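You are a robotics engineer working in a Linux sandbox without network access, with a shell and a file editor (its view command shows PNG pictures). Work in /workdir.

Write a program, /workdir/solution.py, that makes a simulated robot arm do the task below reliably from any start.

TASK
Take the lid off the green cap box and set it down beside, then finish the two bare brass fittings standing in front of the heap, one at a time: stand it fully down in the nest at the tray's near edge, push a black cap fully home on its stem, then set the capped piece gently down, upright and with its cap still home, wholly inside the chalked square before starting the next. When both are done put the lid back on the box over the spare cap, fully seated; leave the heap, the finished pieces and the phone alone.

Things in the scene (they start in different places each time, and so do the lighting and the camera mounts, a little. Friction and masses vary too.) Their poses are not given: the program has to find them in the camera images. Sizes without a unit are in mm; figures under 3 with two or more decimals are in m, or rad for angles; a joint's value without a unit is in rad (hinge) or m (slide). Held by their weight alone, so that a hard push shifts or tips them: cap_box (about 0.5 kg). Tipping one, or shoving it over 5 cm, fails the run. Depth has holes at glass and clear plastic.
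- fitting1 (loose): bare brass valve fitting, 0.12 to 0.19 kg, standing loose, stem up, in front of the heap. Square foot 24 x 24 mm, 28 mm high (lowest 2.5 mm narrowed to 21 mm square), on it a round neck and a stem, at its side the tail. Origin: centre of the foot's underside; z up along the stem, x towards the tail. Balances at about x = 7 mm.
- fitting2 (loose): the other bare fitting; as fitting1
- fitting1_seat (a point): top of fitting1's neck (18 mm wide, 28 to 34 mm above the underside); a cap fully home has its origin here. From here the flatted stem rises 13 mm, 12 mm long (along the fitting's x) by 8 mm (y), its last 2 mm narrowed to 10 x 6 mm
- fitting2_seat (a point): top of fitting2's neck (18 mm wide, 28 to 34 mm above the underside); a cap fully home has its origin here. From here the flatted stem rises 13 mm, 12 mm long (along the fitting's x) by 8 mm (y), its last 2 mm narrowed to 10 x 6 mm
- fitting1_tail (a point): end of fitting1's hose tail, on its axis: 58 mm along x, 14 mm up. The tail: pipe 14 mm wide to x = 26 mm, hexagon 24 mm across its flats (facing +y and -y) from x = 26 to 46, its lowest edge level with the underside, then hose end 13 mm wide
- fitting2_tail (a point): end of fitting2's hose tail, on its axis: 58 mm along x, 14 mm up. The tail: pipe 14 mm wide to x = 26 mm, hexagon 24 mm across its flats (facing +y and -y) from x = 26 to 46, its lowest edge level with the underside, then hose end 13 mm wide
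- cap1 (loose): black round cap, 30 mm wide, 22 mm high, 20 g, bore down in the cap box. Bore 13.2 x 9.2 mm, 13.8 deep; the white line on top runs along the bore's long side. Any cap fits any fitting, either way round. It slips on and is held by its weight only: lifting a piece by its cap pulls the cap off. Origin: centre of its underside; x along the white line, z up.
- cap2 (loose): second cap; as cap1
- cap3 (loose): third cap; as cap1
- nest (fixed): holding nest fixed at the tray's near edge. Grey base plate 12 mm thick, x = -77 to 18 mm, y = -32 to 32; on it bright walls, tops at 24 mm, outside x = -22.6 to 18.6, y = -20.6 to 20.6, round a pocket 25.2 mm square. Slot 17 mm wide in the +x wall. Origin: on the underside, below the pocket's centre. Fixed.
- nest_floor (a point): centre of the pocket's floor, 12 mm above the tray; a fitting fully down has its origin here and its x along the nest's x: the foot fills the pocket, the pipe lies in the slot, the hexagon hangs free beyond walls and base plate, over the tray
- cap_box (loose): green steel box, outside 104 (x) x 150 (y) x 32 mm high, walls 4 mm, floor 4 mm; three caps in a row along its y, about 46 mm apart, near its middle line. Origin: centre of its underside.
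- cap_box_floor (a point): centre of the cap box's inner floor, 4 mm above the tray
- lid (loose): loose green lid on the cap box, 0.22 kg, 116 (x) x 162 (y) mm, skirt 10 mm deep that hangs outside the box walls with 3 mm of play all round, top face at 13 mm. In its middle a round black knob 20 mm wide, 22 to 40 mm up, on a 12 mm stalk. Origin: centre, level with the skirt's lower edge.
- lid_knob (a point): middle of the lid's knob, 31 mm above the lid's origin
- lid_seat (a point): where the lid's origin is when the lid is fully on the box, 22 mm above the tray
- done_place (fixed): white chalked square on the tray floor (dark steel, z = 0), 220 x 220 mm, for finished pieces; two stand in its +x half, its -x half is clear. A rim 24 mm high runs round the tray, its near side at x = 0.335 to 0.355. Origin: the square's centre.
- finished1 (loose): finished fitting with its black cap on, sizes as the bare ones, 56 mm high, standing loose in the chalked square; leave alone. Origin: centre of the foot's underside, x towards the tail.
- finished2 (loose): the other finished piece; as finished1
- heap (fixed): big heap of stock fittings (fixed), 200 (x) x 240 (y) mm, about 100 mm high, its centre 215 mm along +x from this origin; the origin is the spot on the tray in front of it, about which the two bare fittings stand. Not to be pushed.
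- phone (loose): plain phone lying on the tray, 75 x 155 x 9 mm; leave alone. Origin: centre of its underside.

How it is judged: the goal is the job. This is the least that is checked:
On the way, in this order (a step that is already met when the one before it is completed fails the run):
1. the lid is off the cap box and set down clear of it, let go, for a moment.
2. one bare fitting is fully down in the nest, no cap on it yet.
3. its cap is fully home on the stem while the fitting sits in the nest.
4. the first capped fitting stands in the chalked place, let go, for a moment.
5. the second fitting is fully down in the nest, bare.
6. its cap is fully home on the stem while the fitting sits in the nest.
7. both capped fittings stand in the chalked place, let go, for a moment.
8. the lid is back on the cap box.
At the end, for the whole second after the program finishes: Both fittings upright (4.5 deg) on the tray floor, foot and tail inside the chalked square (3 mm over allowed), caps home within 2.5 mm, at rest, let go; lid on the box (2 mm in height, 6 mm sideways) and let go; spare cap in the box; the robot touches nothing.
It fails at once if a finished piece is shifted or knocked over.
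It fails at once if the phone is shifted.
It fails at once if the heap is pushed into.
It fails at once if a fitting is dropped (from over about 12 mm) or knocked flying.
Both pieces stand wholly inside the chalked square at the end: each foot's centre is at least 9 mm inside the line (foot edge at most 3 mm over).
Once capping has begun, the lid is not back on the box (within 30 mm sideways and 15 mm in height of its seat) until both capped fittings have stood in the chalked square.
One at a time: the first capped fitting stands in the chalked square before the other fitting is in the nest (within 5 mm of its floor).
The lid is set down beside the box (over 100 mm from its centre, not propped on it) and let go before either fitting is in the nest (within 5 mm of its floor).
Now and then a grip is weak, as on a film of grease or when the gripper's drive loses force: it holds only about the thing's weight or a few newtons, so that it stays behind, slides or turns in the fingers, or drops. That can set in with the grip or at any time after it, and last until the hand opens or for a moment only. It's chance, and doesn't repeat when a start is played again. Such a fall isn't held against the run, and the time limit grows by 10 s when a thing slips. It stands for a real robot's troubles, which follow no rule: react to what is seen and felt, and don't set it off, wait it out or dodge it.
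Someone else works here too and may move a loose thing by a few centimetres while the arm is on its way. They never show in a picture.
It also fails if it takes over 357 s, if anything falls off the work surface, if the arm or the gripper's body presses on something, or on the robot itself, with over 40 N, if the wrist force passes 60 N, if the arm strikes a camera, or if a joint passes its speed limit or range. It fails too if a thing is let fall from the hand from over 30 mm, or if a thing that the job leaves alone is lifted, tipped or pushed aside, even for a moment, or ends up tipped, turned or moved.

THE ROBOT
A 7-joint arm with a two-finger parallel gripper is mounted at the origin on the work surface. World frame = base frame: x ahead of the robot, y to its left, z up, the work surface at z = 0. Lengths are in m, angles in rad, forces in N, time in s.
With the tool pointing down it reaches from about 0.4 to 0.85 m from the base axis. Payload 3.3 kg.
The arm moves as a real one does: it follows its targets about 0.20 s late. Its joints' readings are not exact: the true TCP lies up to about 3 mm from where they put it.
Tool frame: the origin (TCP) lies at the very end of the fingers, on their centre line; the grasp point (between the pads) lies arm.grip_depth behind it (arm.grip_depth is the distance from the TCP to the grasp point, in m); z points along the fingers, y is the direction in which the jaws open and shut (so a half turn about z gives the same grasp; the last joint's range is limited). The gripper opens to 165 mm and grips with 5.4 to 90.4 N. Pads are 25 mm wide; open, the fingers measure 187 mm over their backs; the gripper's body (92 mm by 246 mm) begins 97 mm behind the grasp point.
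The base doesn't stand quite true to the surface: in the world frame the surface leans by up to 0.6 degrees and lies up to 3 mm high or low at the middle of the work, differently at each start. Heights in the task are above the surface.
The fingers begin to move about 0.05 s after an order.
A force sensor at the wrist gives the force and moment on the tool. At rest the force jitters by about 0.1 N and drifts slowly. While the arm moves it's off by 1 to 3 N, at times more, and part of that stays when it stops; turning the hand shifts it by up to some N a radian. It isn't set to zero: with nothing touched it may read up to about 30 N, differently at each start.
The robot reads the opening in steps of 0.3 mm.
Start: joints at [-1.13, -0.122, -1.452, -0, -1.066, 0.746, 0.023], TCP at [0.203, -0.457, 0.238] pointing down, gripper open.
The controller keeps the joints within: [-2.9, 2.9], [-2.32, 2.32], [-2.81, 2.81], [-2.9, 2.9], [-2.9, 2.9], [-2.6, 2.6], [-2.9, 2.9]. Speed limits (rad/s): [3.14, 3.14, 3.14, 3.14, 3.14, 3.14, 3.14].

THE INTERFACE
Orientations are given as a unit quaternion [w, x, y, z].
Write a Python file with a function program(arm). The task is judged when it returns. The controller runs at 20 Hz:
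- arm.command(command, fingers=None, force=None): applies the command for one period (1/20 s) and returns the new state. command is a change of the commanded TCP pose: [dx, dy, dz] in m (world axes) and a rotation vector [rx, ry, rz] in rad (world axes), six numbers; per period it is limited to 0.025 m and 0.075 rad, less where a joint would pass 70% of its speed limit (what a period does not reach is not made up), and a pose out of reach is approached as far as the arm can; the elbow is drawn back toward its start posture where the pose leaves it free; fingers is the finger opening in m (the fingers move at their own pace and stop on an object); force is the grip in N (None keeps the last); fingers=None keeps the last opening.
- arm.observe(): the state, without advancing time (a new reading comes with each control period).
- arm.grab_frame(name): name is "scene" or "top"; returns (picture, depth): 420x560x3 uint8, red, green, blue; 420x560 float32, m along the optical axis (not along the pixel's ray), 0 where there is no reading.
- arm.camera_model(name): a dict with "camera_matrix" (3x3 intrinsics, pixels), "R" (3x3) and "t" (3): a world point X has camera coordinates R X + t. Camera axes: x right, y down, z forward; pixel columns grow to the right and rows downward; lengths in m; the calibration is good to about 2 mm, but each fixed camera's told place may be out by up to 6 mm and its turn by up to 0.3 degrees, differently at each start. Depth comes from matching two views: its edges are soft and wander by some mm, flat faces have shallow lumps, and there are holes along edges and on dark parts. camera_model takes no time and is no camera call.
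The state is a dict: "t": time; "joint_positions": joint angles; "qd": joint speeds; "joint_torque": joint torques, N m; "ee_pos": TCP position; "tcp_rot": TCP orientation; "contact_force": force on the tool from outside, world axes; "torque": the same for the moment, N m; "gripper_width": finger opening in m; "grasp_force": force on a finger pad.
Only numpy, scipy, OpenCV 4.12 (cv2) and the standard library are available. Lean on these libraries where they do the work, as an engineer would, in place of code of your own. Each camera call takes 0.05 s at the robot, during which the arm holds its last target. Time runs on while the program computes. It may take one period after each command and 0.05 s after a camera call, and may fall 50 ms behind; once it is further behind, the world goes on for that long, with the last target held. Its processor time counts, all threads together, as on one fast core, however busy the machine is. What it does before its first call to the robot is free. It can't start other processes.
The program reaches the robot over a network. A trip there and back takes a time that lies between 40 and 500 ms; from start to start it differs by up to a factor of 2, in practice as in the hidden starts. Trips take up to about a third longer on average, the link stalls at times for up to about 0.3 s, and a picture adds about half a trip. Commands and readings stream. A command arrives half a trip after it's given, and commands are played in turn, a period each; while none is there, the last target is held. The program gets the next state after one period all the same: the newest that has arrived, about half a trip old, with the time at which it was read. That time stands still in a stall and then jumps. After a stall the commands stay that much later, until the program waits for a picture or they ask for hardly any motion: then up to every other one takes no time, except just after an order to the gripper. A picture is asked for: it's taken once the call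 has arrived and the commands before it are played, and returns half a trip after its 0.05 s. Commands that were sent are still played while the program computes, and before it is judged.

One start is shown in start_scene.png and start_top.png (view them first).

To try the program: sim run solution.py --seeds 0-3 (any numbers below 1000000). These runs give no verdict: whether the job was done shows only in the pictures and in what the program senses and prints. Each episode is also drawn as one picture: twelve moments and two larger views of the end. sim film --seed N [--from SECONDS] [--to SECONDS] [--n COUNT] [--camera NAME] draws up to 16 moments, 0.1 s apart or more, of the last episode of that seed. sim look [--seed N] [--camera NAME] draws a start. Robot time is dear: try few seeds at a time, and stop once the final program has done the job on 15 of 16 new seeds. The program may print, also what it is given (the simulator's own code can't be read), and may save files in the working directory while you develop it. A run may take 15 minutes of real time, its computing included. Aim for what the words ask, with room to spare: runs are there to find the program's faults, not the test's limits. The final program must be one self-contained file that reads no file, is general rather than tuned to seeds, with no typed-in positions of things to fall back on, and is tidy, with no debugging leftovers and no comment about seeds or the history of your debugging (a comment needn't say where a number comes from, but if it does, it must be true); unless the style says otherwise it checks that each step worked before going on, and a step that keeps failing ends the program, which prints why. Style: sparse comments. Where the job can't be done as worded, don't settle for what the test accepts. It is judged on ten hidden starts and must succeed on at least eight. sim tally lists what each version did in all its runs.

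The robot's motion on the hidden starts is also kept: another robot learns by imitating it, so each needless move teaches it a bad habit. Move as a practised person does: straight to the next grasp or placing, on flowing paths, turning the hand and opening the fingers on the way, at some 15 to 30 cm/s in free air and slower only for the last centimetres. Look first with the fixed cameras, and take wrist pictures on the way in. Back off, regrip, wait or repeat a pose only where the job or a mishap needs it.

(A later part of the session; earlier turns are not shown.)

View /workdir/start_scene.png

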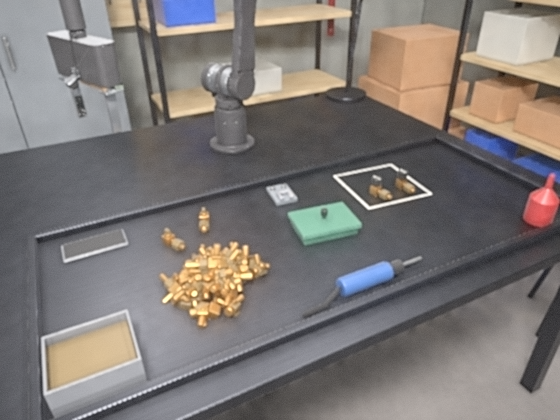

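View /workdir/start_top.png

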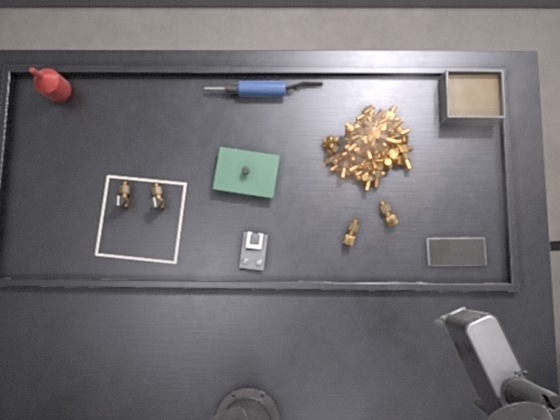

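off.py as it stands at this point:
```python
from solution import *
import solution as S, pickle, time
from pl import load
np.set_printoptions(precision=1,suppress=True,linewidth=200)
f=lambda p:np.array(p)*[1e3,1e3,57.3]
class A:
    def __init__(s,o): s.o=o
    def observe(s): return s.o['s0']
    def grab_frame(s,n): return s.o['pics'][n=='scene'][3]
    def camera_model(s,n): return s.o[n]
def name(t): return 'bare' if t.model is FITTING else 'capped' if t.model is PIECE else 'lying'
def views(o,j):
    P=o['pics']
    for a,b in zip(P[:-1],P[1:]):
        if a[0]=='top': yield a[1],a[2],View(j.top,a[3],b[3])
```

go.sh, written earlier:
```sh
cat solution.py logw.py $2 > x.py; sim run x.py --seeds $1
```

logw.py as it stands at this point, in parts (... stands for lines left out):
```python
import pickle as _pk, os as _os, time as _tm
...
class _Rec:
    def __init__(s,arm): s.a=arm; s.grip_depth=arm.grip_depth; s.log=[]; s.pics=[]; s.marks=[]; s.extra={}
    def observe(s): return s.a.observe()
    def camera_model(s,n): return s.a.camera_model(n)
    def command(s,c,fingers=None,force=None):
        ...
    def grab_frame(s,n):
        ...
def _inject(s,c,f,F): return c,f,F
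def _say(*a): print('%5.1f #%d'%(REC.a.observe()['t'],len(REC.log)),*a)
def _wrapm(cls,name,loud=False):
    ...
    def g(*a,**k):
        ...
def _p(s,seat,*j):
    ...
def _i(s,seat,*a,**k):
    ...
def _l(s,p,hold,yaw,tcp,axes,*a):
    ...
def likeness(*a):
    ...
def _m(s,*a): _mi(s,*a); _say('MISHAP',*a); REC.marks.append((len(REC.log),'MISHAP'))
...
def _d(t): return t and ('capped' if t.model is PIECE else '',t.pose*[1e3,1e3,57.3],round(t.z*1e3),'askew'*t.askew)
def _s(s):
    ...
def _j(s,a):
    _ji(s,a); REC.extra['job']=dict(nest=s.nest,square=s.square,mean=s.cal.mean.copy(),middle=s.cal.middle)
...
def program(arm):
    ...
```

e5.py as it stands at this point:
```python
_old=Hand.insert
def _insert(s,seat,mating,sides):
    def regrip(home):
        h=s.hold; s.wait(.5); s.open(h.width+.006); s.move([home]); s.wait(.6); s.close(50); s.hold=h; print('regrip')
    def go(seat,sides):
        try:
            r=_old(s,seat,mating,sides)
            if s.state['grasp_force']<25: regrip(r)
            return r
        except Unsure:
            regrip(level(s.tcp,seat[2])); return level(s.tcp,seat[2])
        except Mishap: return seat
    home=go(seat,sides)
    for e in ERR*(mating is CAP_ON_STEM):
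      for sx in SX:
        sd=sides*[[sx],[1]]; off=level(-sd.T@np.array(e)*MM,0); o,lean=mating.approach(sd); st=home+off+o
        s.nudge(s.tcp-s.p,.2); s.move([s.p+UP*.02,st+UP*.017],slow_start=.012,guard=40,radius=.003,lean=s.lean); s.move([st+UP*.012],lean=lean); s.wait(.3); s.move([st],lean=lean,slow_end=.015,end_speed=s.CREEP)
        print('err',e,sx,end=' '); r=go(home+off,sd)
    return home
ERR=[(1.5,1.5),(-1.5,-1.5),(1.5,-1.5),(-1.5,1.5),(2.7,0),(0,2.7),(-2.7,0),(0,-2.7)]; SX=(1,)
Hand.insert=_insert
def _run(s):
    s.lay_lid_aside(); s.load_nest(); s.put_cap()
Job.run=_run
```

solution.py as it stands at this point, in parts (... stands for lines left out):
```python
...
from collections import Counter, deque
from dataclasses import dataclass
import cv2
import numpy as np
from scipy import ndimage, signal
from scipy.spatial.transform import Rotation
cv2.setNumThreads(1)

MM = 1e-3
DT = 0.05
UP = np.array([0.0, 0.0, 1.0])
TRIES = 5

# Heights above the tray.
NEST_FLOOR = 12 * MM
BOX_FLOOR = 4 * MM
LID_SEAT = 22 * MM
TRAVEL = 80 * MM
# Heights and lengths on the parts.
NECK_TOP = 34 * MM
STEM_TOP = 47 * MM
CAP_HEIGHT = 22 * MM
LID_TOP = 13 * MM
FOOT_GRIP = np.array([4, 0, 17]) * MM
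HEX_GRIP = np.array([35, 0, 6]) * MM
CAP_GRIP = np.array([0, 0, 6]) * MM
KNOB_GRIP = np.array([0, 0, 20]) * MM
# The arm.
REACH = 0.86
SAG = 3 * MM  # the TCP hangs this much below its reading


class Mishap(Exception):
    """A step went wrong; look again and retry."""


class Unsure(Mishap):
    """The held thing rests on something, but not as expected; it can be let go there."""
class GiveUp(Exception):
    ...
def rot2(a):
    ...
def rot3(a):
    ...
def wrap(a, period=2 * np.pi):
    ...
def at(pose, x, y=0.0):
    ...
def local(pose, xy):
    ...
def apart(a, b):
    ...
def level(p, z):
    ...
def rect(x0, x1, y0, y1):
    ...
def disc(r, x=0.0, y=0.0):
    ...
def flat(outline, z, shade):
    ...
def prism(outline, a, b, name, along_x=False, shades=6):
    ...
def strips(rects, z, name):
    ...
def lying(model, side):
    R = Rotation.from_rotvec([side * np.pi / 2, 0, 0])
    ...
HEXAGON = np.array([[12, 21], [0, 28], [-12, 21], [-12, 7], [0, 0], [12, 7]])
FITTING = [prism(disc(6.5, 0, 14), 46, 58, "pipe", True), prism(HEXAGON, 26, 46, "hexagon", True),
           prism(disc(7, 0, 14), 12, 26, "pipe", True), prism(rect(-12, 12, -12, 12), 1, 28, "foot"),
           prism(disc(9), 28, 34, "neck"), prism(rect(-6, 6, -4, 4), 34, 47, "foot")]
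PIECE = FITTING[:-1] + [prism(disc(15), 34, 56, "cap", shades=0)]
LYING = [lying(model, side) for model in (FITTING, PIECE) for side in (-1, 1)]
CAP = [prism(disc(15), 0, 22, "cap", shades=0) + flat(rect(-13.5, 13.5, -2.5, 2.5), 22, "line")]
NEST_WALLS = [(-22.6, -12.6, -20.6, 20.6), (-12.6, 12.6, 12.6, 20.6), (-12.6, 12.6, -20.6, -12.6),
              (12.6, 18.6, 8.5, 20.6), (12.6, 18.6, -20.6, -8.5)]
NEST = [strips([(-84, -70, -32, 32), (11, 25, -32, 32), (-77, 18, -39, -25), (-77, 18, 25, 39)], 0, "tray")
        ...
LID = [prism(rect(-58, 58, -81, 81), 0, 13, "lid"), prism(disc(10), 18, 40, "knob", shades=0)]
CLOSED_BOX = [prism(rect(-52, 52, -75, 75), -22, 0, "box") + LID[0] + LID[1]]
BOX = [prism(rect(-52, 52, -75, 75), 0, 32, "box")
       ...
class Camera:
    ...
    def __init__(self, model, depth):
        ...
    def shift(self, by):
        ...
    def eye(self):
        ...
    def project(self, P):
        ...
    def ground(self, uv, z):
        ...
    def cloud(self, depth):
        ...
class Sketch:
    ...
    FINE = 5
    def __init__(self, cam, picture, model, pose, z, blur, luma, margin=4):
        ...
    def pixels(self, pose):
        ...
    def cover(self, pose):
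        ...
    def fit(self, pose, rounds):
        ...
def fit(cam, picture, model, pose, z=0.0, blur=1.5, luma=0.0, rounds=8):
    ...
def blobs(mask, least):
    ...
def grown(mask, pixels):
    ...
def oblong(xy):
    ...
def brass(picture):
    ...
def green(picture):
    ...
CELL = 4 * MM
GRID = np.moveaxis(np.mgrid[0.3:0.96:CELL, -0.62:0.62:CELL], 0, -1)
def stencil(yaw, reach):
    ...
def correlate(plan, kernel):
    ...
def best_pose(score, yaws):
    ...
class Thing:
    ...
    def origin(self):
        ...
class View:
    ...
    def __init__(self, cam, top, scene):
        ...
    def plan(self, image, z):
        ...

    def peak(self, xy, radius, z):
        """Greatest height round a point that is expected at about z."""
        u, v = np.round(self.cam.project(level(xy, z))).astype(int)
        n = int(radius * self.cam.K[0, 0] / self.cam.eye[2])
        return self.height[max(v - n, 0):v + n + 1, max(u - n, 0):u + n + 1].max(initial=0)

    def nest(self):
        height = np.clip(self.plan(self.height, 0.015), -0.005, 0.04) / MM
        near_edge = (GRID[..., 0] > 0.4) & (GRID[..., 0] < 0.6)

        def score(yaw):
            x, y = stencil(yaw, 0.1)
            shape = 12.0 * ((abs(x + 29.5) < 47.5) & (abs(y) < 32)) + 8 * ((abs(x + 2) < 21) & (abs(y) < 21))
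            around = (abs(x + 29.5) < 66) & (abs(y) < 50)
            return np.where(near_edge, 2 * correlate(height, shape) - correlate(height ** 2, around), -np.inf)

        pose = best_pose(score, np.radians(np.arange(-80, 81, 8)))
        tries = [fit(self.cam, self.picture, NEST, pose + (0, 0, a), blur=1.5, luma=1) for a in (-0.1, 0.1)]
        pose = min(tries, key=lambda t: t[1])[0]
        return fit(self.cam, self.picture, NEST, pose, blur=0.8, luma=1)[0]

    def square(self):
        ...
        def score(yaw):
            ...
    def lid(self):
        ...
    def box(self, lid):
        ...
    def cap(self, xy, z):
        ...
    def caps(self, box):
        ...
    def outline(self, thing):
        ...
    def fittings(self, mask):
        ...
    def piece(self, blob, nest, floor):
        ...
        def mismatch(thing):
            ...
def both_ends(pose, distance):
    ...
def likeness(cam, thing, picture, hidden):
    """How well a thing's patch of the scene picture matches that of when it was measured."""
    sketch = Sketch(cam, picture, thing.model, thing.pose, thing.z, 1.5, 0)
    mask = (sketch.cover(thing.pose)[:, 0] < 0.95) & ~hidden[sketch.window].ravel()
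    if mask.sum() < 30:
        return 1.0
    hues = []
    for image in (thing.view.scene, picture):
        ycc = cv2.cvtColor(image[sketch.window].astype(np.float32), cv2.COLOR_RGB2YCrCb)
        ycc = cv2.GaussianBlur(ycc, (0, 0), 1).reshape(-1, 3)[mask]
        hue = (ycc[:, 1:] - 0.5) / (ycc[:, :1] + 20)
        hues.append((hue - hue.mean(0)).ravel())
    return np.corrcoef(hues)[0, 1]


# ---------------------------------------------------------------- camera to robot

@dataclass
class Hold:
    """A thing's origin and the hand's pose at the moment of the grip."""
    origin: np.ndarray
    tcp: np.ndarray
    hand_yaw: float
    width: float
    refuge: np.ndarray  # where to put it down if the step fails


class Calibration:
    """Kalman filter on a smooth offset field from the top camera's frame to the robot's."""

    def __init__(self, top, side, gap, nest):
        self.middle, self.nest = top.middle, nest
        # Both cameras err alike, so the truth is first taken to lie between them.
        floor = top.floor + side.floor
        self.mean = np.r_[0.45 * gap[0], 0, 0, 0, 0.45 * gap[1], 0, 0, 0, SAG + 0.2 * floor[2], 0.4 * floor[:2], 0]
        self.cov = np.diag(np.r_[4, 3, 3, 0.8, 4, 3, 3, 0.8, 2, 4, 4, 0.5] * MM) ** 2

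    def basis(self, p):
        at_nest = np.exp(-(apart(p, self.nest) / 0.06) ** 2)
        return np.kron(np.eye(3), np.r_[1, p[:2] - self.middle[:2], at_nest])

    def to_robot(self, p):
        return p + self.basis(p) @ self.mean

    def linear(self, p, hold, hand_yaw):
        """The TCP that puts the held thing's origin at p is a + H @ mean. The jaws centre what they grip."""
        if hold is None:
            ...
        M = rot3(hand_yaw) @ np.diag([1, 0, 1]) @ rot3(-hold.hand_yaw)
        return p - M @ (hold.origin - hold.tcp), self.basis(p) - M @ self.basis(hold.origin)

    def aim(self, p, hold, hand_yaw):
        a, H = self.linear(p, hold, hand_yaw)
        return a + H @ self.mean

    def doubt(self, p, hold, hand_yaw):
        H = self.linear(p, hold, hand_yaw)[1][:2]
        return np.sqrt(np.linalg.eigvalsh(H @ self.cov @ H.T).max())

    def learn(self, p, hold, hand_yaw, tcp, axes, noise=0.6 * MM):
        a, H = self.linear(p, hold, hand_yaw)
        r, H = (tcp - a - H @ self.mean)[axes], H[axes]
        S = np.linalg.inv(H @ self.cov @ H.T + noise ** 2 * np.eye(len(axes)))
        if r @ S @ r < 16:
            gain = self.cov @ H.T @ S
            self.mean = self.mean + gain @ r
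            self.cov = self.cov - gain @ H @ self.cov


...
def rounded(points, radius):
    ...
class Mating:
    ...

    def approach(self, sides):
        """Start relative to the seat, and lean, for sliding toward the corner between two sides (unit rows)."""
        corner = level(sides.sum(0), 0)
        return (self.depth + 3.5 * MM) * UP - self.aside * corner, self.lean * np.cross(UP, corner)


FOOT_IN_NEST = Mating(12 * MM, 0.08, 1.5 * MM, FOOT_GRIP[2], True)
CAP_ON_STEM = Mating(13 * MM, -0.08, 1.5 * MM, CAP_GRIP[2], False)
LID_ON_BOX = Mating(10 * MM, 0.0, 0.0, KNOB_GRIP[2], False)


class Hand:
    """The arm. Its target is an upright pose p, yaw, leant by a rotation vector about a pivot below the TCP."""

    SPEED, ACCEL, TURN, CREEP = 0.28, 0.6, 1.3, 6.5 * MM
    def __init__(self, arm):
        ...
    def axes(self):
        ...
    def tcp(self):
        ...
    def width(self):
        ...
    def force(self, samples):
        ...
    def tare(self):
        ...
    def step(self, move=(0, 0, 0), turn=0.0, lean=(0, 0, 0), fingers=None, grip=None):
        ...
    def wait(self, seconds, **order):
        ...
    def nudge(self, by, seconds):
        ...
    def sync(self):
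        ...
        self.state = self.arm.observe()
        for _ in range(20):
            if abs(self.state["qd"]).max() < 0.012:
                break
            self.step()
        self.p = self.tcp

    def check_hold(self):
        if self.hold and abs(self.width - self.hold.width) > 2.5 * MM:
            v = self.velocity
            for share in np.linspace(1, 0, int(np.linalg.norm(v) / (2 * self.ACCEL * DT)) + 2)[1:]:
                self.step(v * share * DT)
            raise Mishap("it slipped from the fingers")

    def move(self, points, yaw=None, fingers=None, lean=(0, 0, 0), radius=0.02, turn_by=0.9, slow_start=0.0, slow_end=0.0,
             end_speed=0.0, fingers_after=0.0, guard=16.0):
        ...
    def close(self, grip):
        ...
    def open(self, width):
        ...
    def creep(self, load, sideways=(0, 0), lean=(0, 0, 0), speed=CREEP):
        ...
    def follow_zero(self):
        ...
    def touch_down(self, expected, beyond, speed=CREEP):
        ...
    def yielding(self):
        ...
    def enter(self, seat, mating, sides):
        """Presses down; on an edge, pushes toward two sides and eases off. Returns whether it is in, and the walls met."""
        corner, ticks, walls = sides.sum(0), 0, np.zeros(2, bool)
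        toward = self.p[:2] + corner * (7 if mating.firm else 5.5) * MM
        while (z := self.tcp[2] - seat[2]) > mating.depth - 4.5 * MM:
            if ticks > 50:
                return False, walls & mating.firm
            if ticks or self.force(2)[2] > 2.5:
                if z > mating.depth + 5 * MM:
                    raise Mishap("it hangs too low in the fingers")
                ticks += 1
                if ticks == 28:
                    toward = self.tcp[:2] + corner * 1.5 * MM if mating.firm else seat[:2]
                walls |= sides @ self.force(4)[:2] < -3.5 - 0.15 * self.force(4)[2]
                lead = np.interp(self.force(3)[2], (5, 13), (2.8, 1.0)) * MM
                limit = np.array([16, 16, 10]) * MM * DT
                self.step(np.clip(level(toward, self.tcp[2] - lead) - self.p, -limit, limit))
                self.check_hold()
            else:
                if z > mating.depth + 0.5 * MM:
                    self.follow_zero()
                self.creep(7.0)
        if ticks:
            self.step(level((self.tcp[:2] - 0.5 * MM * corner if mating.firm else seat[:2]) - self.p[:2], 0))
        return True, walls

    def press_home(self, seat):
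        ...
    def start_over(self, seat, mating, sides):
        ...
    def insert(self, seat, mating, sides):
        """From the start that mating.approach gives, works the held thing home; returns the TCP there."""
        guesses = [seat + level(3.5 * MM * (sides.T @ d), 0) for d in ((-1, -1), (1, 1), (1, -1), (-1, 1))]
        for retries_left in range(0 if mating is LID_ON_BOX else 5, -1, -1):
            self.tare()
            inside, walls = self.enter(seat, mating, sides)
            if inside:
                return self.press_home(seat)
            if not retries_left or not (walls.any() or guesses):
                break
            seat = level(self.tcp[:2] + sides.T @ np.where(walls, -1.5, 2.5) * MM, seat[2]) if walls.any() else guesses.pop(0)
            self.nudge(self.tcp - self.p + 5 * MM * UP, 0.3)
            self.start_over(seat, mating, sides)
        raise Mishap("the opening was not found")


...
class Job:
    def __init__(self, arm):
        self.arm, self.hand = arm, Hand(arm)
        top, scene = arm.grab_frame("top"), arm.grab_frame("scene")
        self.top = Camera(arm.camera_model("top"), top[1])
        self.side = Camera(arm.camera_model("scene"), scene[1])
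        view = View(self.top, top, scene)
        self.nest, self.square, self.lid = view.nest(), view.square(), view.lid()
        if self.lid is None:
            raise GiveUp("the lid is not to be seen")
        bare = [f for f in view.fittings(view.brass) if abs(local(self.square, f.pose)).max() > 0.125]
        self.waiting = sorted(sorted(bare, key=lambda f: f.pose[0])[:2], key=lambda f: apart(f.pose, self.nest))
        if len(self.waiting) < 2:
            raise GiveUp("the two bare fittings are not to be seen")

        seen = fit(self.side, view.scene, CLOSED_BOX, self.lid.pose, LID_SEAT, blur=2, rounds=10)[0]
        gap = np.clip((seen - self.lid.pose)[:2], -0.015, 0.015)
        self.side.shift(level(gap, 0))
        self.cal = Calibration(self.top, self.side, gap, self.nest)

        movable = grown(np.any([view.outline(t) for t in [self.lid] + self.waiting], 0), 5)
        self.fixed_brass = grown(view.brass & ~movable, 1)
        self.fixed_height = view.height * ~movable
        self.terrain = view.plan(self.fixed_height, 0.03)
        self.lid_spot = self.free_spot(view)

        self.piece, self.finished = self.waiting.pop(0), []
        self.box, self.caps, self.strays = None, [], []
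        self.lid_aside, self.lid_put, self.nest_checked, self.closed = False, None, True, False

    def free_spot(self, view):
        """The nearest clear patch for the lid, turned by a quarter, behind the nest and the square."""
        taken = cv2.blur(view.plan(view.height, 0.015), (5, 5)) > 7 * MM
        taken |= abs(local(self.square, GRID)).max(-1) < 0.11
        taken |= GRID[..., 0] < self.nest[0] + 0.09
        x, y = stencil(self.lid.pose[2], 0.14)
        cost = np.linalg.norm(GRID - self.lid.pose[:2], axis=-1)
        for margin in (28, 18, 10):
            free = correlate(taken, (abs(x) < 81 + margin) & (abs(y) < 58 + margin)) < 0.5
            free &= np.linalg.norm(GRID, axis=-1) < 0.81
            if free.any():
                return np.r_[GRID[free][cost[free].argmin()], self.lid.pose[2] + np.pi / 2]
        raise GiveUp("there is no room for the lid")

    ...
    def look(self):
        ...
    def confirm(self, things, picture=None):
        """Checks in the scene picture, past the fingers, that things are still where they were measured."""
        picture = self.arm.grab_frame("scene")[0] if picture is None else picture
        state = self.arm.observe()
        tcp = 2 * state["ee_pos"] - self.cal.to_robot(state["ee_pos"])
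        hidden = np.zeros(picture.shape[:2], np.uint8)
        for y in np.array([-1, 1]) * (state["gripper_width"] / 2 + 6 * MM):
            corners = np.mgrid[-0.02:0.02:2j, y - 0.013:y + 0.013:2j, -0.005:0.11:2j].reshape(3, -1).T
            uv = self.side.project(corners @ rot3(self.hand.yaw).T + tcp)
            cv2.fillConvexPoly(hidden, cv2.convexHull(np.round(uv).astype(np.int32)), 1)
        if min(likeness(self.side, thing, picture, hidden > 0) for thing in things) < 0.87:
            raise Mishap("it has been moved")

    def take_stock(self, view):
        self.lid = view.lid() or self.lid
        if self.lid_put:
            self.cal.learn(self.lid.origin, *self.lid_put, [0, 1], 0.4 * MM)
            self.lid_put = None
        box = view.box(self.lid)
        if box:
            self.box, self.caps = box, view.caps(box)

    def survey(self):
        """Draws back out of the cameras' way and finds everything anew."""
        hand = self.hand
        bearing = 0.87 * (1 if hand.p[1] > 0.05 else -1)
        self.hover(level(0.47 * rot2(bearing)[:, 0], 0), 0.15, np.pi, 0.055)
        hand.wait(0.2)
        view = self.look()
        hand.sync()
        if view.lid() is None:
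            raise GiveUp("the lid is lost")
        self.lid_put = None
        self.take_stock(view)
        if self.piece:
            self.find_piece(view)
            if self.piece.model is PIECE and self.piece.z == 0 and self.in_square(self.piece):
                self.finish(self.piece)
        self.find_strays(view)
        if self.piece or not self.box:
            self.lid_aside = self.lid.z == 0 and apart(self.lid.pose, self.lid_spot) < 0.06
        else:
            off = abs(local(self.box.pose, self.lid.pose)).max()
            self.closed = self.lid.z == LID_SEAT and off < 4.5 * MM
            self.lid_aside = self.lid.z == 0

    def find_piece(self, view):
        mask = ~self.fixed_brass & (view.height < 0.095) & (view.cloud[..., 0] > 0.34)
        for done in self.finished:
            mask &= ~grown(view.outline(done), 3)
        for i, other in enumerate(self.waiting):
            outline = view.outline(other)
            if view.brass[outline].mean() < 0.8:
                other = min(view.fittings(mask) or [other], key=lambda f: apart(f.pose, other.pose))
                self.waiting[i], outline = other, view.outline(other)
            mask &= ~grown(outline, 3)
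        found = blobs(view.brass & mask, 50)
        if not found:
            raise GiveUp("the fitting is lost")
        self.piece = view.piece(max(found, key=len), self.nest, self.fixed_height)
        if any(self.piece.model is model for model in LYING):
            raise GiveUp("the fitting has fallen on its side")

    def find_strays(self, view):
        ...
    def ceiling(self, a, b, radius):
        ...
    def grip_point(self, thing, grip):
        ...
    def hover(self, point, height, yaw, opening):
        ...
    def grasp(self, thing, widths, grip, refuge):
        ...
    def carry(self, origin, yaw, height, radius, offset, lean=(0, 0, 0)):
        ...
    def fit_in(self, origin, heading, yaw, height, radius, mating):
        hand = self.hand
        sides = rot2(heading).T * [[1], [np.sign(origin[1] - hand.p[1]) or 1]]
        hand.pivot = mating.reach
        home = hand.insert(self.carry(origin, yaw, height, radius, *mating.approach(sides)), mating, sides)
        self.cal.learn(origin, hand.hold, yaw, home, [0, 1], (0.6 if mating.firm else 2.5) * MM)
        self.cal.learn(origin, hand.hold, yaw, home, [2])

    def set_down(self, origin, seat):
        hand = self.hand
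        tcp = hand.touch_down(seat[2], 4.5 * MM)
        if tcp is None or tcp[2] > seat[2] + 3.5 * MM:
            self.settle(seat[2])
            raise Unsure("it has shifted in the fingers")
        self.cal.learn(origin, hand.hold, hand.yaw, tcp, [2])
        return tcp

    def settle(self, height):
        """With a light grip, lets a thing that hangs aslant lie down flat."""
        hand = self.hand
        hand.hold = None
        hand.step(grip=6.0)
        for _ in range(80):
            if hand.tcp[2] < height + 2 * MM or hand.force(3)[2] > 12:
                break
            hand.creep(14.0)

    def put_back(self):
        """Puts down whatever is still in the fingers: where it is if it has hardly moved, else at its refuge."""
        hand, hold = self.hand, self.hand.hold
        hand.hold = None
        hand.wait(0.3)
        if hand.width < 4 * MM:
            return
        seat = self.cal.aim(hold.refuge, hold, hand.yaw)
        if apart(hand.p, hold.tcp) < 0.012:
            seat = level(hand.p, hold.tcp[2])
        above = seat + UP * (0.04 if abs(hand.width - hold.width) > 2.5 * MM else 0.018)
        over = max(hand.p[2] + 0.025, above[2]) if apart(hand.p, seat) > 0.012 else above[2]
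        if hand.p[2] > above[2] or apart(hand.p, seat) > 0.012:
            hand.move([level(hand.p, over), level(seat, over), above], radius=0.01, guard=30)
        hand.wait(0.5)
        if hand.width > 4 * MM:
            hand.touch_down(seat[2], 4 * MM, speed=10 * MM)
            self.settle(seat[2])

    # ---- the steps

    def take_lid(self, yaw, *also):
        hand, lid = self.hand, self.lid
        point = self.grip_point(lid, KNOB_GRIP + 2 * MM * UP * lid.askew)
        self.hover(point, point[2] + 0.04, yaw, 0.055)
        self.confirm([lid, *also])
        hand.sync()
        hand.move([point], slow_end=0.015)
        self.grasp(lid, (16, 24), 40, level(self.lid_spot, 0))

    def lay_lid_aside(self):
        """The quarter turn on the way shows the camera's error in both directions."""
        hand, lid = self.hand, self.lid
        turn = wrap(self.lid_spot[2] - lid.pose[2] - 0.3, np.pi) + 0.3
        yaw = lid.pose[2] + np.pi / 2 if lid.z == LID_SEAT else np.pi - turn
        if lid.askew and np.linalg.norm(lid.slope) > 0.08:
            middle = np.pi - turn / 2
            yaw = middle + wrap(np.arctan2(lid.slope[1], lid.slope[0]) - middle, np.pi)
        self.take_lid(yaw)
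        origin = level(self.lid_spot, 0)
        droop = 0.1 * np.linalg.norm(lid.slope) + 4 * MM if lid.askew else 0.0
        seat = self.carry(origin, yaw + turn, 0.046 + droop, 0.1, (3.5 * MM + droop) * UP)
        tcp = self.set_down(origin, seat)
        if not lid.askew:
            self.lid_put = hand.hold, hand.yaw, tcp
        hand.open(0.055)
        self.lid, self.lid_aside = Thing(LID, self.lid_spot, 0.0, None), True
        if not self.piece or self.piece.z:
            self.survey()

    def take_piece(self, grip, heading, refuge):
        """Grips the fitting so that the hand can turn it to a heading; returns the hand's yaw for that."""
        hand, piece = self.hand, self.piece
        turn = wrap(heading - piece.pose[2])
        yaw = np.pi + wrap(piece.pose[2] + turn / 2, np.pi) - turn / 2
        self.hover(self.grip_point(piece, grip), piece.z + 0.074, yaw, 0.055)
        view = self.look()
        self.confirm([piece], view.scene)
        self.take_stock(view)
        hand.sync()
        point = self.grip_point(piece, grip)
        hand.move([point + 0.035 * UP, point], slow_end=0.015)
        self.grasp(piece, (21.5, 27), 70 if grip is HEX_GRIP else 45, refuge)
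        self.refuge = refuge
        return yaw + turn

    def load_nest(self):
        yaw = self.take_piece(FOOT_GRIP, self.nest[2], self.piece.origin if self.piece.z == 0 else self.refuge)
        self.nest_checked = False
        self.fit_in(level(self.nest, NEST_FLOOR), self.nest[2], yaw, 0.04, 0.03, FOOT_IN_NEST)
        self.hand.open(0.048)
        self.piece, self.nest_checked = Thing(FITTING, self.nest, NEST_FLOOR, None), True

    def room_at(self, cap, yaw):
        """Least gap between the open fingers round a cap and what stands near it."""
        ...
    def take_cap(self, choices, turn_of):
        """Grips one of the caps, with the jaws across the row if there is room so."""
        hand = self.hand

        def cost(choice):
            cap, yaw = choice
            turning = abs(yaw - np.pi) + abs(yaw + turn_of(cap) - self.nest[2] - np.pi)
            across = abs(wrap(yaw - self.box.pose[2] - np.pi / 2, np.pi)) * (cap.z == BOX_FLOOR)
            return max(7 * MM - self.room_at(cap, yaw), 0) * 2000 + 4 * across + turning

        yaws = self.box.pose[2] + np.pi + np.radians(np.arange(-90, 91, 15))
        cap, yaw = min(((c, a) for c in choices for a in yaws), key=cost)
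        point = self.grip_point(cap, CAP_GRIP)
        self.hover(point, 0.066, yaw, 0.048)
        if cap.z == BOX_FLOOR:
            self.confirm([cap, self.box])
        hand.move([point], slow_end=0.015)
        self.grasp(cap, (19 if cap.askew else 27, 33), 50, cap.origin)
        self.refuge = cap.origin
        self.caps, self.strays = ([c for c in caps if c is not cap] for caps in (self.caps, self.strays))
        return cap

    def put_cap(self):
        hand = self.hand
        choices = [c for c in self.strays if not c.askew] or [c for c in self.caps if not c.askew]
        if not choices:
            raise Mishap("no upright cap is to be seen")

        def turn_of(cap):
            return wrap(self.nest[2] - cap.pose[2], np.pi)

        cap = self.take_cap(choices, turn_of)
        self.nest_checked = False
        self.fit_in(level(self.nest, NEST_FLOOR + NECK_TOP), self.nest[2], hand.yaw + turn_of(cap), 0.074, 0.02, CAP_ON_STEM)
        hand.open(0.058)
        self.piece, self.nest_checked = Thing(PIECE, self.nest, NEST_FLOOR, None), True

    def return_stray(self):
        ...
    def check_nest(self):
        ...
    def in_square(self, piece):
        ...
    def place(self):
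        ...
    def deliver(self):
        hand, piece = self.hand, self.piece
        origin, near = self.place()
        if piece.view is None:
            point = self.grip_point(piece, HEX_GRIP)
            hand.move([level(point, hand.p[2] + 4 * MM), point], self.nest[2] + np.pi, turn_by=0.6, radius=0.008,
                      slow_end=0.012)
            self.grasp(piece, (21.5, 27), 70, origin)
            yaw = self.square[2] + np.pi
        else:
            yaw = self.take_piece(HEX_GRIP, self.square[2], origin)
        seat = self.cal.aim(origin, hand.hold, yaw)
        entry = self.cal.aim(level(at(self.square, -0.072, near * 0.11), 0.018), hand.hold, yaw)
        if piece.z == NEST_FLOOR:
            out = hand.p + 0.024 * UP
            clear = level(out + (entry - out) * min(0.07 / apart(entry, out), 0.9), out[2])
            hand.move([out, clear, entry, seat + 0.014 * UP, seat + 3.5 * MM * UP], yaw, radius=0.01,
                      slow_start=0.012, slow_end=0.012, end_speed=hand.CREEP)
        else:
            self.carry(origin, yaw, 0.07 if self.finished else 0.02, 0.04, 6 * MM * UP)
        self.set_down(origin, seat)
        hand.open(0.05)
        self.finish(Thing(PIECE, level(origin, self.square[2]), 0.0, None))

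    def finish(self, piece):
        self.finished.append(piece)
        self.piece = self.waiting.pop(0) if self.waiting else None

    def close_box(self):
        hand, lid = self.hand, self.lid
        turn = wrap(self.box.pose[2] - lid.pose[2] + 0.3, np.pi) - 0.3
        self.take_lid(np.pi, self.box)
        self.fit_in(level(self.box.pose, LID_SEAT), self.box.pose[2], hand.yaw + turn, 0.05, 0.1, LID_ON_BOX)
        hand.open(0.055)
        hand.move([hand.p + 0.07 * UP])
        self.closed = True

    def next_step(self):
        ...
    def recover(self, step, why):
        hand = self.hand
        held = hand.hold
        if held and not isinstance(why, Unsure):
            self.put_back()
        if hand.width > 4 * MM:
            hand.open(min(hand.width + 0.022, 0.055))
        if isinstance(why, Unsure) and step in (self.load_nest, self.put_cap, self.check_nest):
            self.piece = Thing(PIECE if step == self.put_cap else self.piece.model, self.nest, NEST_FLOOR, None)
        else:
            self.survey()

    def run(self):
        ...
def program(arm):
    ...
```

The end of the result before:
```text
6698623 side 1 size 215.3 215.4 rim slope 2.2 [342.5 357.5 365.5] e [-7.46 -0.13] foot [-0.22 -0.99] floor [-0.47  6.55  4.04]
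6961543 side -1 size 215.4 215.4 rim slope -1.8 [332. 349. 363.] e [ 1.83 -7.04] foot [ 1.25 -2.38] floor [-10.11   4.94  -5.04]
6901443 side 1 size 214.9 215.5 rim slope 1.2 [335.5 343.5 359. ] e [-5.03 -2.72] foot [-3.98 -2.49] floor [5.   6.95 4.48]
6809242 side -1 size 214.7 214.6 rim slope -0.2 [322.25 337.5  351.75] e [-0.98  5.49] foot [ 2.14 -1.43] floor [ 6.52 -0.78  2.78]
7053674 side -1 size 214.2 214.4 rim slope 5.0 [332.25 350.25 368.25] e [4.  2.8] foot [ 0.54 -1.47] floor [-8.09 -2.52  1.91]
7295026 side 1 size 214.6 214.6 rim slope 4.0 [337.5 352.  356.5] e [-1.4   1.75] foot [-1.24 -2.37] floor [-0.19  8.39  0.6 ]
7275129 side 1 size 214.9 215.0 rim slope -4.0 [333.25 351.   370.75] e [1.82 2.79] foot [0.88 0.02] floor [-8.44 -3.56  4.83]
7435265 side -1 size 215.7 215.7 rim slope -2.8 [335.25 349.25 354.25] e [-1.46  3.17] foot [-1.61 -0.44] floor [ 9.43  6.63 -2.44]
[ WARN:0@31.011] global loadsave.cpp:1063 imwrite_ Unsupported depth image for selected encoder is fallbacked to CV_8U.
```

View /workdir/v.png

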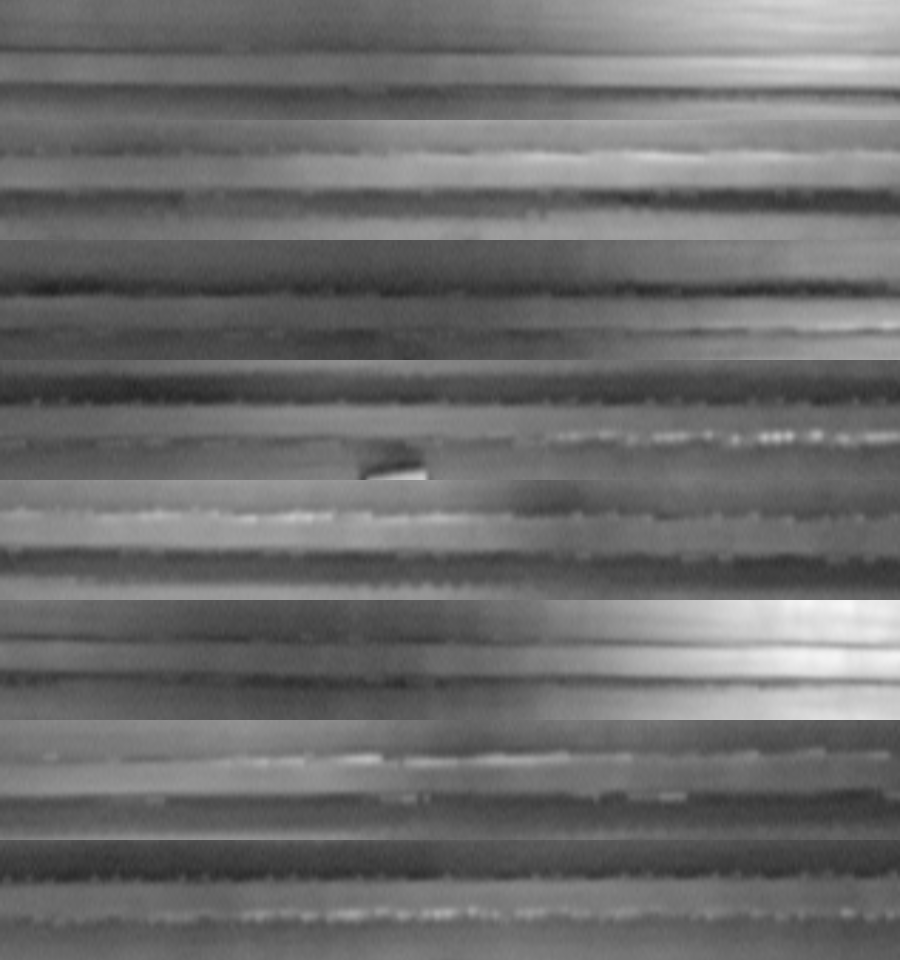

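```bash
cd /workdir; cat > e6.py <<'E'
def _run(s):
    h=s.hand; n=s.nest
    s.lay_lid_aside()
    c=level(at(n,-.002),.019); p=s.cal.to_robot(c); out=[]
    s.hover(p,.06,n[2]+np.pi,.062); h.wait(.3); h.sync()
    for yaw in (n[2]+np.pi,n[2]+np.pi/2):
        h.move([level(p,.045)]); h.move([level(p,.05)],yaw); h.wait(.2); h.move([p]); h.wait(.3,fingers=.052); d=rot3(yaw)[:,1]; r=[]
        for sg in (1,-1):
            h.wait(.4); h.tare()
            for i in range(120):
                h.step(sg*d*.007*DT)
                if h.force(2)@d*sg<-2.5: break
            r.append(h.tcp@d); h.move([p])
        out.append((np.mean(r)-c@d)*d); print('gap',(r[0]-r[1])*1e3); h.wait(.1,fingers=.062)
    print('TRUE',list(np.round(n[:2]*1e3)),np.round((out[0]+out[1])[:2]*1e3,2).tolist())
Job.run=_run
E
sh go.sh 0-7 e6.py | grep -E "TRUE|gap|Stop|Error|saved"
```

```text
    gap 10.918269783441097
    gap 0.4672389515568143
    TRUE [np.float64(475.0), np.float64(-19.0)] [-9.79, 0.43]
    saved 7726623
    Stopped: it has shifted in the fingers
    saved 7680843
    gap 0.2849633941523766
    gap 0.2890396496464387
    TRUE [np.float64(462.0), np.float64(-17.0)] [-13.5, -4.99]
    saved 7714843
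    gap 10.915440353444675
    gap 0.06508854217962545
    TRUE [np.float64(449.0), np.float64(-27.0)] [-6.1, 3.33]
    saved 7719542
    gap 10.776704263187636
    gap 0.01971896574332055
    TRUE [np.float64(479.0), np.float64(0.0)] [-1.57, 2.88]
    saved 7783774
    gap 10.792721690802365
    gap 0.5883233501987606
    TRUE [np.float64(477.0), np.float64(28.0)] [-5.0, 0.29]
    saved 7817526
    gap 0.03380068815293444
    gap 0.3160436495183716
    TRUE [np.float64(464.0), np.float64(-17.0)] [-3.08, -1.91]
    saved 7825029
    gap 10.918608060202978
    gap 0.0677915909277349
    TRUE [np.float64(469.0), np.float64(34.0)] [-4.02, 2.5]
    saved 7831165
```

```bash
cd /workdir; cat > t11.py <<'E'
from off import *
np.set_printoptions(precision=2)
T={'6698623':(-4.9,2.2),'6961543':(3.9,-1.8),'6901443':(-6.8,1.2),'6809242':(-.7,-.2),'7053674':(3.5,5),'7295026':(.1,4),'7275129':(2.7,-4),'7435265':(1.3,-2.8)}
for k,(ex,sl) in T.items():
    o=load(k); top=o['pics'][0][3]; cam=Camera(o['top'],top[1]); v=View(cam,top,top)
    xs=np.arange(.305,.385,.001); ys=np.arange(-.45,.5,.004)
    P=np.stack(np.meshgrid(xs,ys,indexing='ij'),-1); uv=cam.project(np.dstack([P,np.full(P.shape[:2],.024)])).astype(np.float32)
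    H=cv2.remap(v.height,uv,None,cv2.INTER_LINEAR); w=np.clip(H-.008,0,.008); x=xs@w/w.sum(0); m=np.polyfit(ys,x,1)
    print(k,'depth rim e %.1f slope %.1f'%((.345-m[1])*1e3,m[0]*1e3),'true',ex,sl,'sd %.1f'%((x-np.polyval(m,ys)).std()*1e3))
E
python3 t11.py
```

```text
6698623 depth rim e -4.9 slope 0.8 true -4.9 2.2 sd 2.2
6961543 depth rim e 4.4 slope -0.2 true 3.9 -1.8 sd 2.5
6901443 depth rim e -6.3 slope -3.0 true -6.8 1.2 sd 1.9
6809242 depth rim e -0.6 slope 0.5 true -0.7 -0.2 sd 2.4
7053674 depth rim e 3.2 slope 4.5 true 3.5 5 sd 2.4
7295026 depth rim e -0.2 slope 3.8 true 0.1 4 sd 2.3
7275129 depth rim e 1.8 slope -3.2 true 2.7 -4 sd 2.1
7435265 depth rim e 1.5 slope -0.8 true 1.3 -2.8 sd 2.0
```

```bash
cd /workdir; cat > ed.py <<'E'
s=open('solution.py').read()
def rep(a,b):
    global s
    assert s.count(a)>=1,a
    s=s.replace(a,b)
def cut(a,b,new):
    global s
    i=s.index(a); j=s.index(b,i); s=s[:i]+new+s[j:]
def save(): open('solution.py','w').write(s)
E
python3 - <<'E'
exec(open('ed.py').read())
rep("# Heights above the tray.\n","RIM_X = 0.345  # middle of the tray's near rim\n# Heights above the tray.\n")
rep("    def nest(self):",'''    def rim(self):
        """The near rim's middle line, as slope and offset of x over y."""
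        xs, ys = RIM_X + np.arange(-40, 41) * MM, np.arange(-0.45, 0.5, 0.004)
        uv = self.cam.project(np.stack(np.meshgrid(xs, ys, 0.024, indexing="ij"), -1)[:, :, 0])
        weight = np.clip(cv2.remap(self.height, uv.astype(np.float32), None, cv2.INTER_LINEAR) - 0.008, 0, 0.008)
        seen = weight.sum(0) > 0.05
        return np.polyfit(ys[seen], xs @ weight[:, seen] / weight[:, seen].sum(0), 1)

    def nest(self):''')
cut("    def __init__(self, top, side, gap, nest)","    def to_robot",'''    def __init__(self, top, side, gap, rim, nest):
        self.nest = nest
        # Along x the rim is the reference; in y and z the truth is first taken to lie between the two cameras.
        twist, floor = 0.6 * rim[0], top.floor + side.floor
        height = SAG + 0.2 * floor[2] + 0.4 * floor[:2] @ (nest - top.middle)[:2]
        self.mean = np.r_[RIM_X - rim[1] - twist * nest[1], 0, -twist, 0,
                          0.45 * gap[1], twist, 0, NEST_BIAS,
                          height, 0.4 * floor[:2], 0]
        self.cov = np.diag(np.r_[0.6, 3, 2.5, 0.4, 4, 2.5, 2.5, 0.7, 2, 4, 4, 0.5] * MM) ** 2

    def basis(self, p):
        at_nest = np.exp(-(apart(p, self.nest) / 0.06) ** 2)
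        return np.kron(np.eye(3), np.r_[1, p[:2] - self.nest[:2], at_nest])

''')
rep("SAG = 3 * MM  # the TCP hangs this much below its reading\n","SAG = 3 * MM  # the TCP hangs this much below its reading\nNEST_BIAS = -1.3 * MM  # in y, the nest as felt less the nest as seen\n")
cut("    def doubt(self","    def learn(","")
rep("Calibration(self.top, self.side, gap, self.nest)","Calibration(self.top, self.side, gap, view.rim(), self.nest)")
rep("    refuge: np.ndarray  # where to put it down if the step fails\n","    refuge: np.ndarray  # where to put it down if the step fails\n    weak: bool = False\n")
rep('''    def check_hold(self):
''','''    def check_hold(self):
        if self.hold and self.state["grasp_force"] < GRIP / 2:
            self.hold.weak = True
''')
rep("REACH = 0.86\n","REACH = 0.86\nGRIP, HEX_GRIP_FORCE = 45.0, 70.0\n")
rep("if not retries_left or not (walls.any() or guesses):","if not retries_left or self.hold.weak or not (walls.any() or guesses):")
rep("(16, 24), 40,","(16, 24), GRIP,"); rep("70 if grip is HEX_GRIP else 45","HEX_GRIP_FORCE if grip is HEX_GRIP else GRIP"); rep("33), 50,","33), GRIP,"); rep("(21.5, 27), 70,","(21.5, 27), HEX_GRIP_FORCE,")
rep("        toward = self.p[:2] + corner * (7 if mating.firm else 5.5) * MM\n","""        # Under load the arm gives more along y than along x.
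        toward = self.p[:2] + corner * 7 * MM + (0, np.sign(corner[1]) * 3 * MM * (not mating.firm))
""")
rep("CAP_ON_STEM = Mating(13 * MM, -0.08, 1.5 * MM","CAP_ON_STEM = Mating(13 * MM, -0.08, 0.8 * MM")
rep("FOOT_IN_NEST = Mating(12 * MM, 0.08, 1.5 * MM","FOOT_IN_NEST = Mating(12 * MM, 0.08, 1.0 * MM")
rep("        self.cal.learn(origin, hand.hold, yaw, home, [0, 1], (0.6 if mating.firm else 2.5) * MM)\n","        if mating.firm and not hand.hold.weak:\n            self.cal.learn(origin, hand.hold, yaw, home, [0, 1])\n")
# lid without the quarter turn
rep("for the lid, turned by a quarter, behind","for the lid behind")
rep("(abs(x) < 81 + margin) & (abs(y) < 58 + margin)","(abs(x) < 58 + margin) & (abs(y) < 81 + margin)")
rep("self.lid.pose[2] + np.pi / 2]","self.lid.pose[2]]")
cut("    def take_lid","    def take_piece",'''    def take_lid(self, heading, *also):
        """Grips the knob so that the hand can turn the lid to a heading; returns the hand's yaw for that."""
        hand, lid = self.hand, self.lid
        turn = wrap(heading - lid.pose[2], np.pi)
        yaw = np.pi - turn / 2
        if lid.askew and np.linalg.norm(lid.slope) > 0.08:
            yaw += wrap(np.arctan2(lid.slope[1], lid.slope[0]) - yaw, np.pi)
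        point = self.grip_point(lid, KNOB_GRIP + 2 * MM * UP * lid.askew)
        self.hover(point, point[2] + 0.04, yaw, 0.055)
        self.confirm([lid, *also])
        hand.sync()
        hand.move([point], slow_end=0.015)
        self.grasp(lid, (16, 24), GRIP, level(self.lid_spot, 0))
        return yaw + turn

    def lay_lid_aside(self):
        hand, lid = self.hand, self.lid
        yaw = self.take_lid(self.lid_spot[2])
        origin, hold = level(self.lid_spot, 0), hand.hold
        droop = 0.1 * np.linalg.norm(lid.slope) + 4 * MM if lid.askew else 0.0
        seat = self.carry(origin, yaw, 0.046 + droop, 0.1, (3.5 * MM + droop) * UP)
        self.set_down(origin, seat)
        # Where the camera next sees the lid shows its error along the jaws.
        self.lid_put = None if lid.askew else (hold, yaw, hand.tcp)
        hand.open(0.055)
        self.lid, self.lid_aside = Thing(LID, self.lid_spot, 0.0, None), True
        if self.piece is None or self.piece.z:
            self.survey()

''')
cut("    def set_down(self","    def settle",'''    def set_down(self, origin, seat):
        """Lowers the held thing until it stands; returns whether it touched at the expected height."""
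        hand = self.hand
        tcp = hand.touch_down(seat[2], 4.5 * MM)
        if tcp is None or tcp[2] > seat[2] + 3.5 * MM:
            self.settle(seat[2])
            return False
        if not hand.hold.weak:
            self.cal.learn(origin, hand.hold, hand.yaw, tcp, [2])
        return True

''')
rep("        self.set_down(origin, seat)\n        hand.open(0.05)\n","        if not self.set_down(origin, seat):\n            raise Unsure(\"it has shifted in the fingers\")\n        hand.open(0.05)\n")
cut("    def close_box","        hand.open(0.055)\n        hand.move([hand.p + 0.07",'''    def close_box(self):
        hand, box = self.hand, self.box
        self.fit_in(level(box.pose, LID_SEAT), box.pose[2], self.take_lid(box.pose[2], box), 0.048, 0.1, LID_ON_BOX)
''')
cut("    def take_stock","    def survey",'''    def take_stock(self, view):
        """Measures the lid, the box and its caps, as far as the arm does not hide them."""
        lid = view.lid()
        if lid and view.peak(lid.pose, 0.095, 0.02) < 0.11:
            self.lid = lid
            if self.lid_put and lid.z == 0:
                self.cal.learn(lid.origin, *self.lid_put, [0, 1])
        self.lid_put = None
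        box = view.box(self.lid)
        if box and view.peak(box.pose, 0.085, 0.03) < 0.11:
            self.box, self.caps, self.caps_taken = box, view.caps(box), []

''')
rep("self.box, self.caps, self.strays = None, [], []","self.box, self.caps, self.caps_taken, self.strays = None, [], [], []")
rep("        self.refuge = cap.origin\n","        self.refuge = cap.origin\n        self.caps_taken.append(cap)\n")
rep("        if min(likeness(","""        for cap in self.caps_taken:
            cv2.circle(hidden, self.side.project(cap.origin + 0.011 * UP).round().astype(int).tolist(), 13, 1, -1)
        if min(likeness(""")
rep("""        if self.piece or not self.box:
""","""        if self.box is None and self.lid.z == LID_SEAT:
            self.lid_spot = self.free_spot(view)
        if self.piece:
""")
rep("""        self.take_stock(view)
        hand.sync()
""","""        self.take_stock(view)
        if self.lid.view is None or self.lid.z:
            raise Mishap("the lid does not lie flat beside the box")
        hand.sync()
""")
rep('''        self.piece = view.piece(max(found, key=len), self.nest, self.fixed_height)
''','''        before, self.piece = self.piece, view.piece(max(found, key=len), self.nest, self.fixed_height)
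        self.nest_checked &= before.z == NEST_FLOOR and before.model is self.piece.model
''')
rep("        self.nest_checked = False\n","")
rep("self.nest, NEST_FLOOR, None)\n        else:\n            self.survey()","self.nest, NEST_FLOOR, None)\n            self.nest_checked = False\n        else:\n            self.survey()")
cut('''        """Grips one of the caps''',"        point = self.grip_point(cap",'''        """Grips a cap where the fingers have room. It turns least with the jaws at a multiple of 45 deg to its line."""
        hand = self.hand

        def cost(choice):
            cap, yaw = choice
            ends = np.array([yaw - np.pi, yaw + turn_of(cap) - np.pi])
            cramped = max(8 * MM - self.room_at(cap, yaw), 0) / MM
            return cramped + abs(ends - self.nest[2]).sum() + abs(turn_of(cap)) + 100 * (abs(ends).max() > 2.3)

        cap, yaw = min(((c, np.pi + c.pose[2] + k * np.pi / 4) for c in choices for k in range(-3, 4)), key=cost)
''')
cut("        seat = self.cal.aim(hold.refuge","        hand.wait(0.5)",'''        near = apart(hand.p, hold.tcp) < 0.012
        seat = level(hand.p, hold.tcp[2]) if near else self.cal.aim(hold.refuge, hold, hold.hand_yaw)
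        above = seat + UP * (0.04 if abs(hand.width - hold.width) > 2.5 * MM else 0.016)
        if not near:
            over = max(hand.p[2] + 0.025, above[2])
            hand.move([level(hand.p, over), level(seat, over), above], hold.hand_yaw, radius=0.01, guard=30)
        elif hand.p[2] > above[2]:
            hand.move([above], guard=30)
''')
rep("min(hand.width + 0.022, 0.055)","min(hand.width + 0.019, 0.055)")
save()
s=open('logw.py').read()
s=s.replace(",middle=s.cal.middle","")
open('logw.py','w').write(s)
E
sed -i 's/^ERR=.*/ERR=[(1.5,1.5),(1.5,-1.5),(-1.5,1.5),(-1.5,-1.5),(2.7,0),(0,2.7)]; SX=(1,)/; s/    home=go(seat,sides)/    home=level(seat,go(seat,sides)[2])/' e5.py;  sh go.sh 1 e5.py & sleep 3; cp x.py x2.py; sim run x2.py --seeds 5-7; wait
```

```text
seed 1: ran (69.44 s, 0.38 s of it while the program computed)
  peaks (forces smoothed over 0.04 s; joint_speed as a share of its limit): {'wrist_N': 20.94, 'joint_speed': 0.43}
  printed:
     12.9 #222 learn [0, 1] [-0.5 -3.8] 
     20.5 #372 insert 295 12 find 2.2 took 3.8 err [ 0.8 -0.2  0. ]
     30.2 #559 insert 493 13 find 1.8 took 3.4 err [-0.6 -0.8 -0.2]
    err (1.5, 1.5) 1  35.8 #670 insert 604 13 find 1.7 took 3.3 err [0.5 0.4 0. ]
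    err (1.5, -1.5) 1  41.7 #788 insert 715 13 find 1.8 took 3.6 err [ 0.6  0.  -0. ]
    err (-1.5, 1.5) 1  48.2 #919 insert 833 13 find 2.7 took 4.3 err [0.5 0.4 0. ]
    err (-1.5, -1.5) 1  53.7 #1028 insert 964 13 find 1.6 took 3.2 err [ 0.5 -1.3 -0. ]
    err (2.7, 0) 1  60.2 #1158 insert 1073 13 find 2.6 took 4.3 err [ 1.3  0.7 -0.1]
    err (0, 2.7) 1  66.6 #1286 insert 1203 13 find 2.8 took 4.2 err [-0.8  0.5  0.2]
    Done.
    forcedrops [] like [1.0, 1.0, 0.99, 0.99]
    saved 8248743
seed 1 drawn, picture: /workdir/pics/film_50_1.png
1 run
seed 5: ran (90.36 s, 0.47 s of it while the program computed)
  peaks (forces smoothed over 0.04 s; joint_speed as a share of its limit): {'wrist_N': 23.54, 'joint_speed': 0.46}
  printed:
     13.1 #218 learn [0, 1] [-1.3  2.3] 
     20.8 #369 insert 296 12 find 2.6 took 3.6 err [ 0.7 -0.4  3. ]
     31.0 #567 insert 491 13 find 1.8 took 3.8 err [-1.2 -1.9 -1.8]
    err (1.5, 1.5) 1  36.9 #685 insert 612 13 find 1.9 took 3.7 err [ 0.1 -1.1 -0. ]
    err (1.5, -1.5) 1  42.7 #800 insert 730 13 find 1.8 took 3.5 err [ 0.1 -1.3 -0. ]
    err (-1.5, 1.5) 1  48.6 #919   stuck [False False] [ 1.4  0.1 10.2] [-2.6  1.7 11.6]
     53.6 #1019   stuck [False False] [ 4.  -0.1 10.7] [ 0.3  1.8 11. ]
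     58.6 #1118   stuck [False False] [ 5.4  0.3 13.5] [ 0.5  2.1 10. ]
     63.5 #1216   stuck [False False] [ 6.3 -0.4 13.6] [ 1.3  1.4 10.3]
     68.5 #1316   stuck [False False] [ 6.2 -3.5 11.2] [ 0.8 -0.2  9.2]
     68.5 #1316 MISHAP the opening was not found
    err (-1.5, -1.5) 1  74.5 #1437 insert 1359 13 find 2.0 took 3.9 err [-0.1 -1.   0. ]
    err (2.7, 0) 1  81.0 #1566 insert 1482 13 find 2.3 took 4.2 err [ 0.4 -1.  -0. ]
    err (0, 2.7) 1  87.4 #1695 insert 1611 13 find 2.2 took 4.2 err [-0.2 -1.2  0.5]
    Done.
    forcedrops [256] like [0.98, 1.0, 0.98, 0.99]
    saved 8340326
seed 6: ran (71.33 s, 0.64 s of it while the program computed)
  peaks (forces smoothed over 0.04 s; joint_speed as a share of its limit): {'wrist_N': 22.18, 'joint_speed': 0.4}
  printed:
     13.6 #226 learn [0, 1] [-0.9  2.8] 
     21.3 #379 insert 302 12 find 2.0 took 3.8 err [ 1.3  1.  -0. ]
     31.6 #575 insert 503 13 find 1.9 took 3.7 err [ 1.   0.1 -0.2]
    err (1.5, 1.5) 1  37.5 #694 insert 620 13 find 1.8 took 3.7 err [ 0.7 -0.4 -0. ]
    err (1.5, -1.5) 1  43.5 #814 insert 739 13 find 1.8 took 3.8 err [0.8 0.3 0.1]
    err (-1.5, 1.5) 1  49.2 #929 insert 859 13 find 1.8 took 3.5 err [ 0.7 -0.3  0. ]
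    err (-1.5, -1.5) 1  55.5 #1054 insert 974 13 find 2.0 took 4.0 err [0.4 0.2 0.2]
    err (2.7, 0) 1  62.1 #1187 insert 1099 13 find 2.6 took 4.4 err [ 1.2 -0.2  0. ]
    err (0, 2.7) 1  68.3 #1310 insert 1232 13 find 1.9 took 3.9 err [ 0.2 -0.4  0.1]
    Done.
    forcedrops [] like [1.0, 1.0, 0.99, 0.99]
    saved 8244029
seed 7: ran (70.85 s, 0.63 s of it while the program computed)
  peaks (forces smoothed over 0.04 s; joint_speed as a share of its limit): {'wrist_N': 20.22, 'joint_speed': 0.42}
  printed:
     14.0 #227 learn [0, 1] [-0.9  1.6] 
     21.4 #372 insert 300 12 find 2.0 took 3.6 err [-1.9 -0.4 -0.4]
     31.3 #562 insert 494 13 find 1.7 took 3.4 err [-0.4  0.9 -0.6]
    err (1.5, 1.5) 1  37.2 #678 insert 607 13 find 1.8 took 3.5 err [ 0.1 -0.1 -0. ]
    err (1.5, -1.5) 1  42.9 #792 insert 723 13 find 1.8 took 3.5 err [ 0.4  0.6 -0. ]
    err (-1.5, 1.5) 1  48.9 #913 insert 837 13 find 2.0 took 3.8 err [ 0.3 -0.   0. ]
    err (-1.5, -1.5) 1  54.5 #1024 insert 958 13 find 1.7 took 3.3 err [-0.2  0.6  0. ]
    err (2.7, 0) 1  61.3 #1161 insert 1069 13 find 2.8 took 4.6 err [ 0.9  0.  -0. ]
    err (0, 2.7) 1  67.8 #1291 insert 1206 13 find 2.7 took 4.3 err [-0.5 -0.3  0.3]
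    Done.
    forcedrops [] like [1.0, 1.0, 1.0, 0.99]
    saved 8228965
seed 5 drawn, picture: /workdir/pics/film_53_5.png
seed 6 drawn, picture: /workdir/pics/film_53_6.png
seed 7 drawn, picture: /workdir/pics/film_53_7.png
3 run
```

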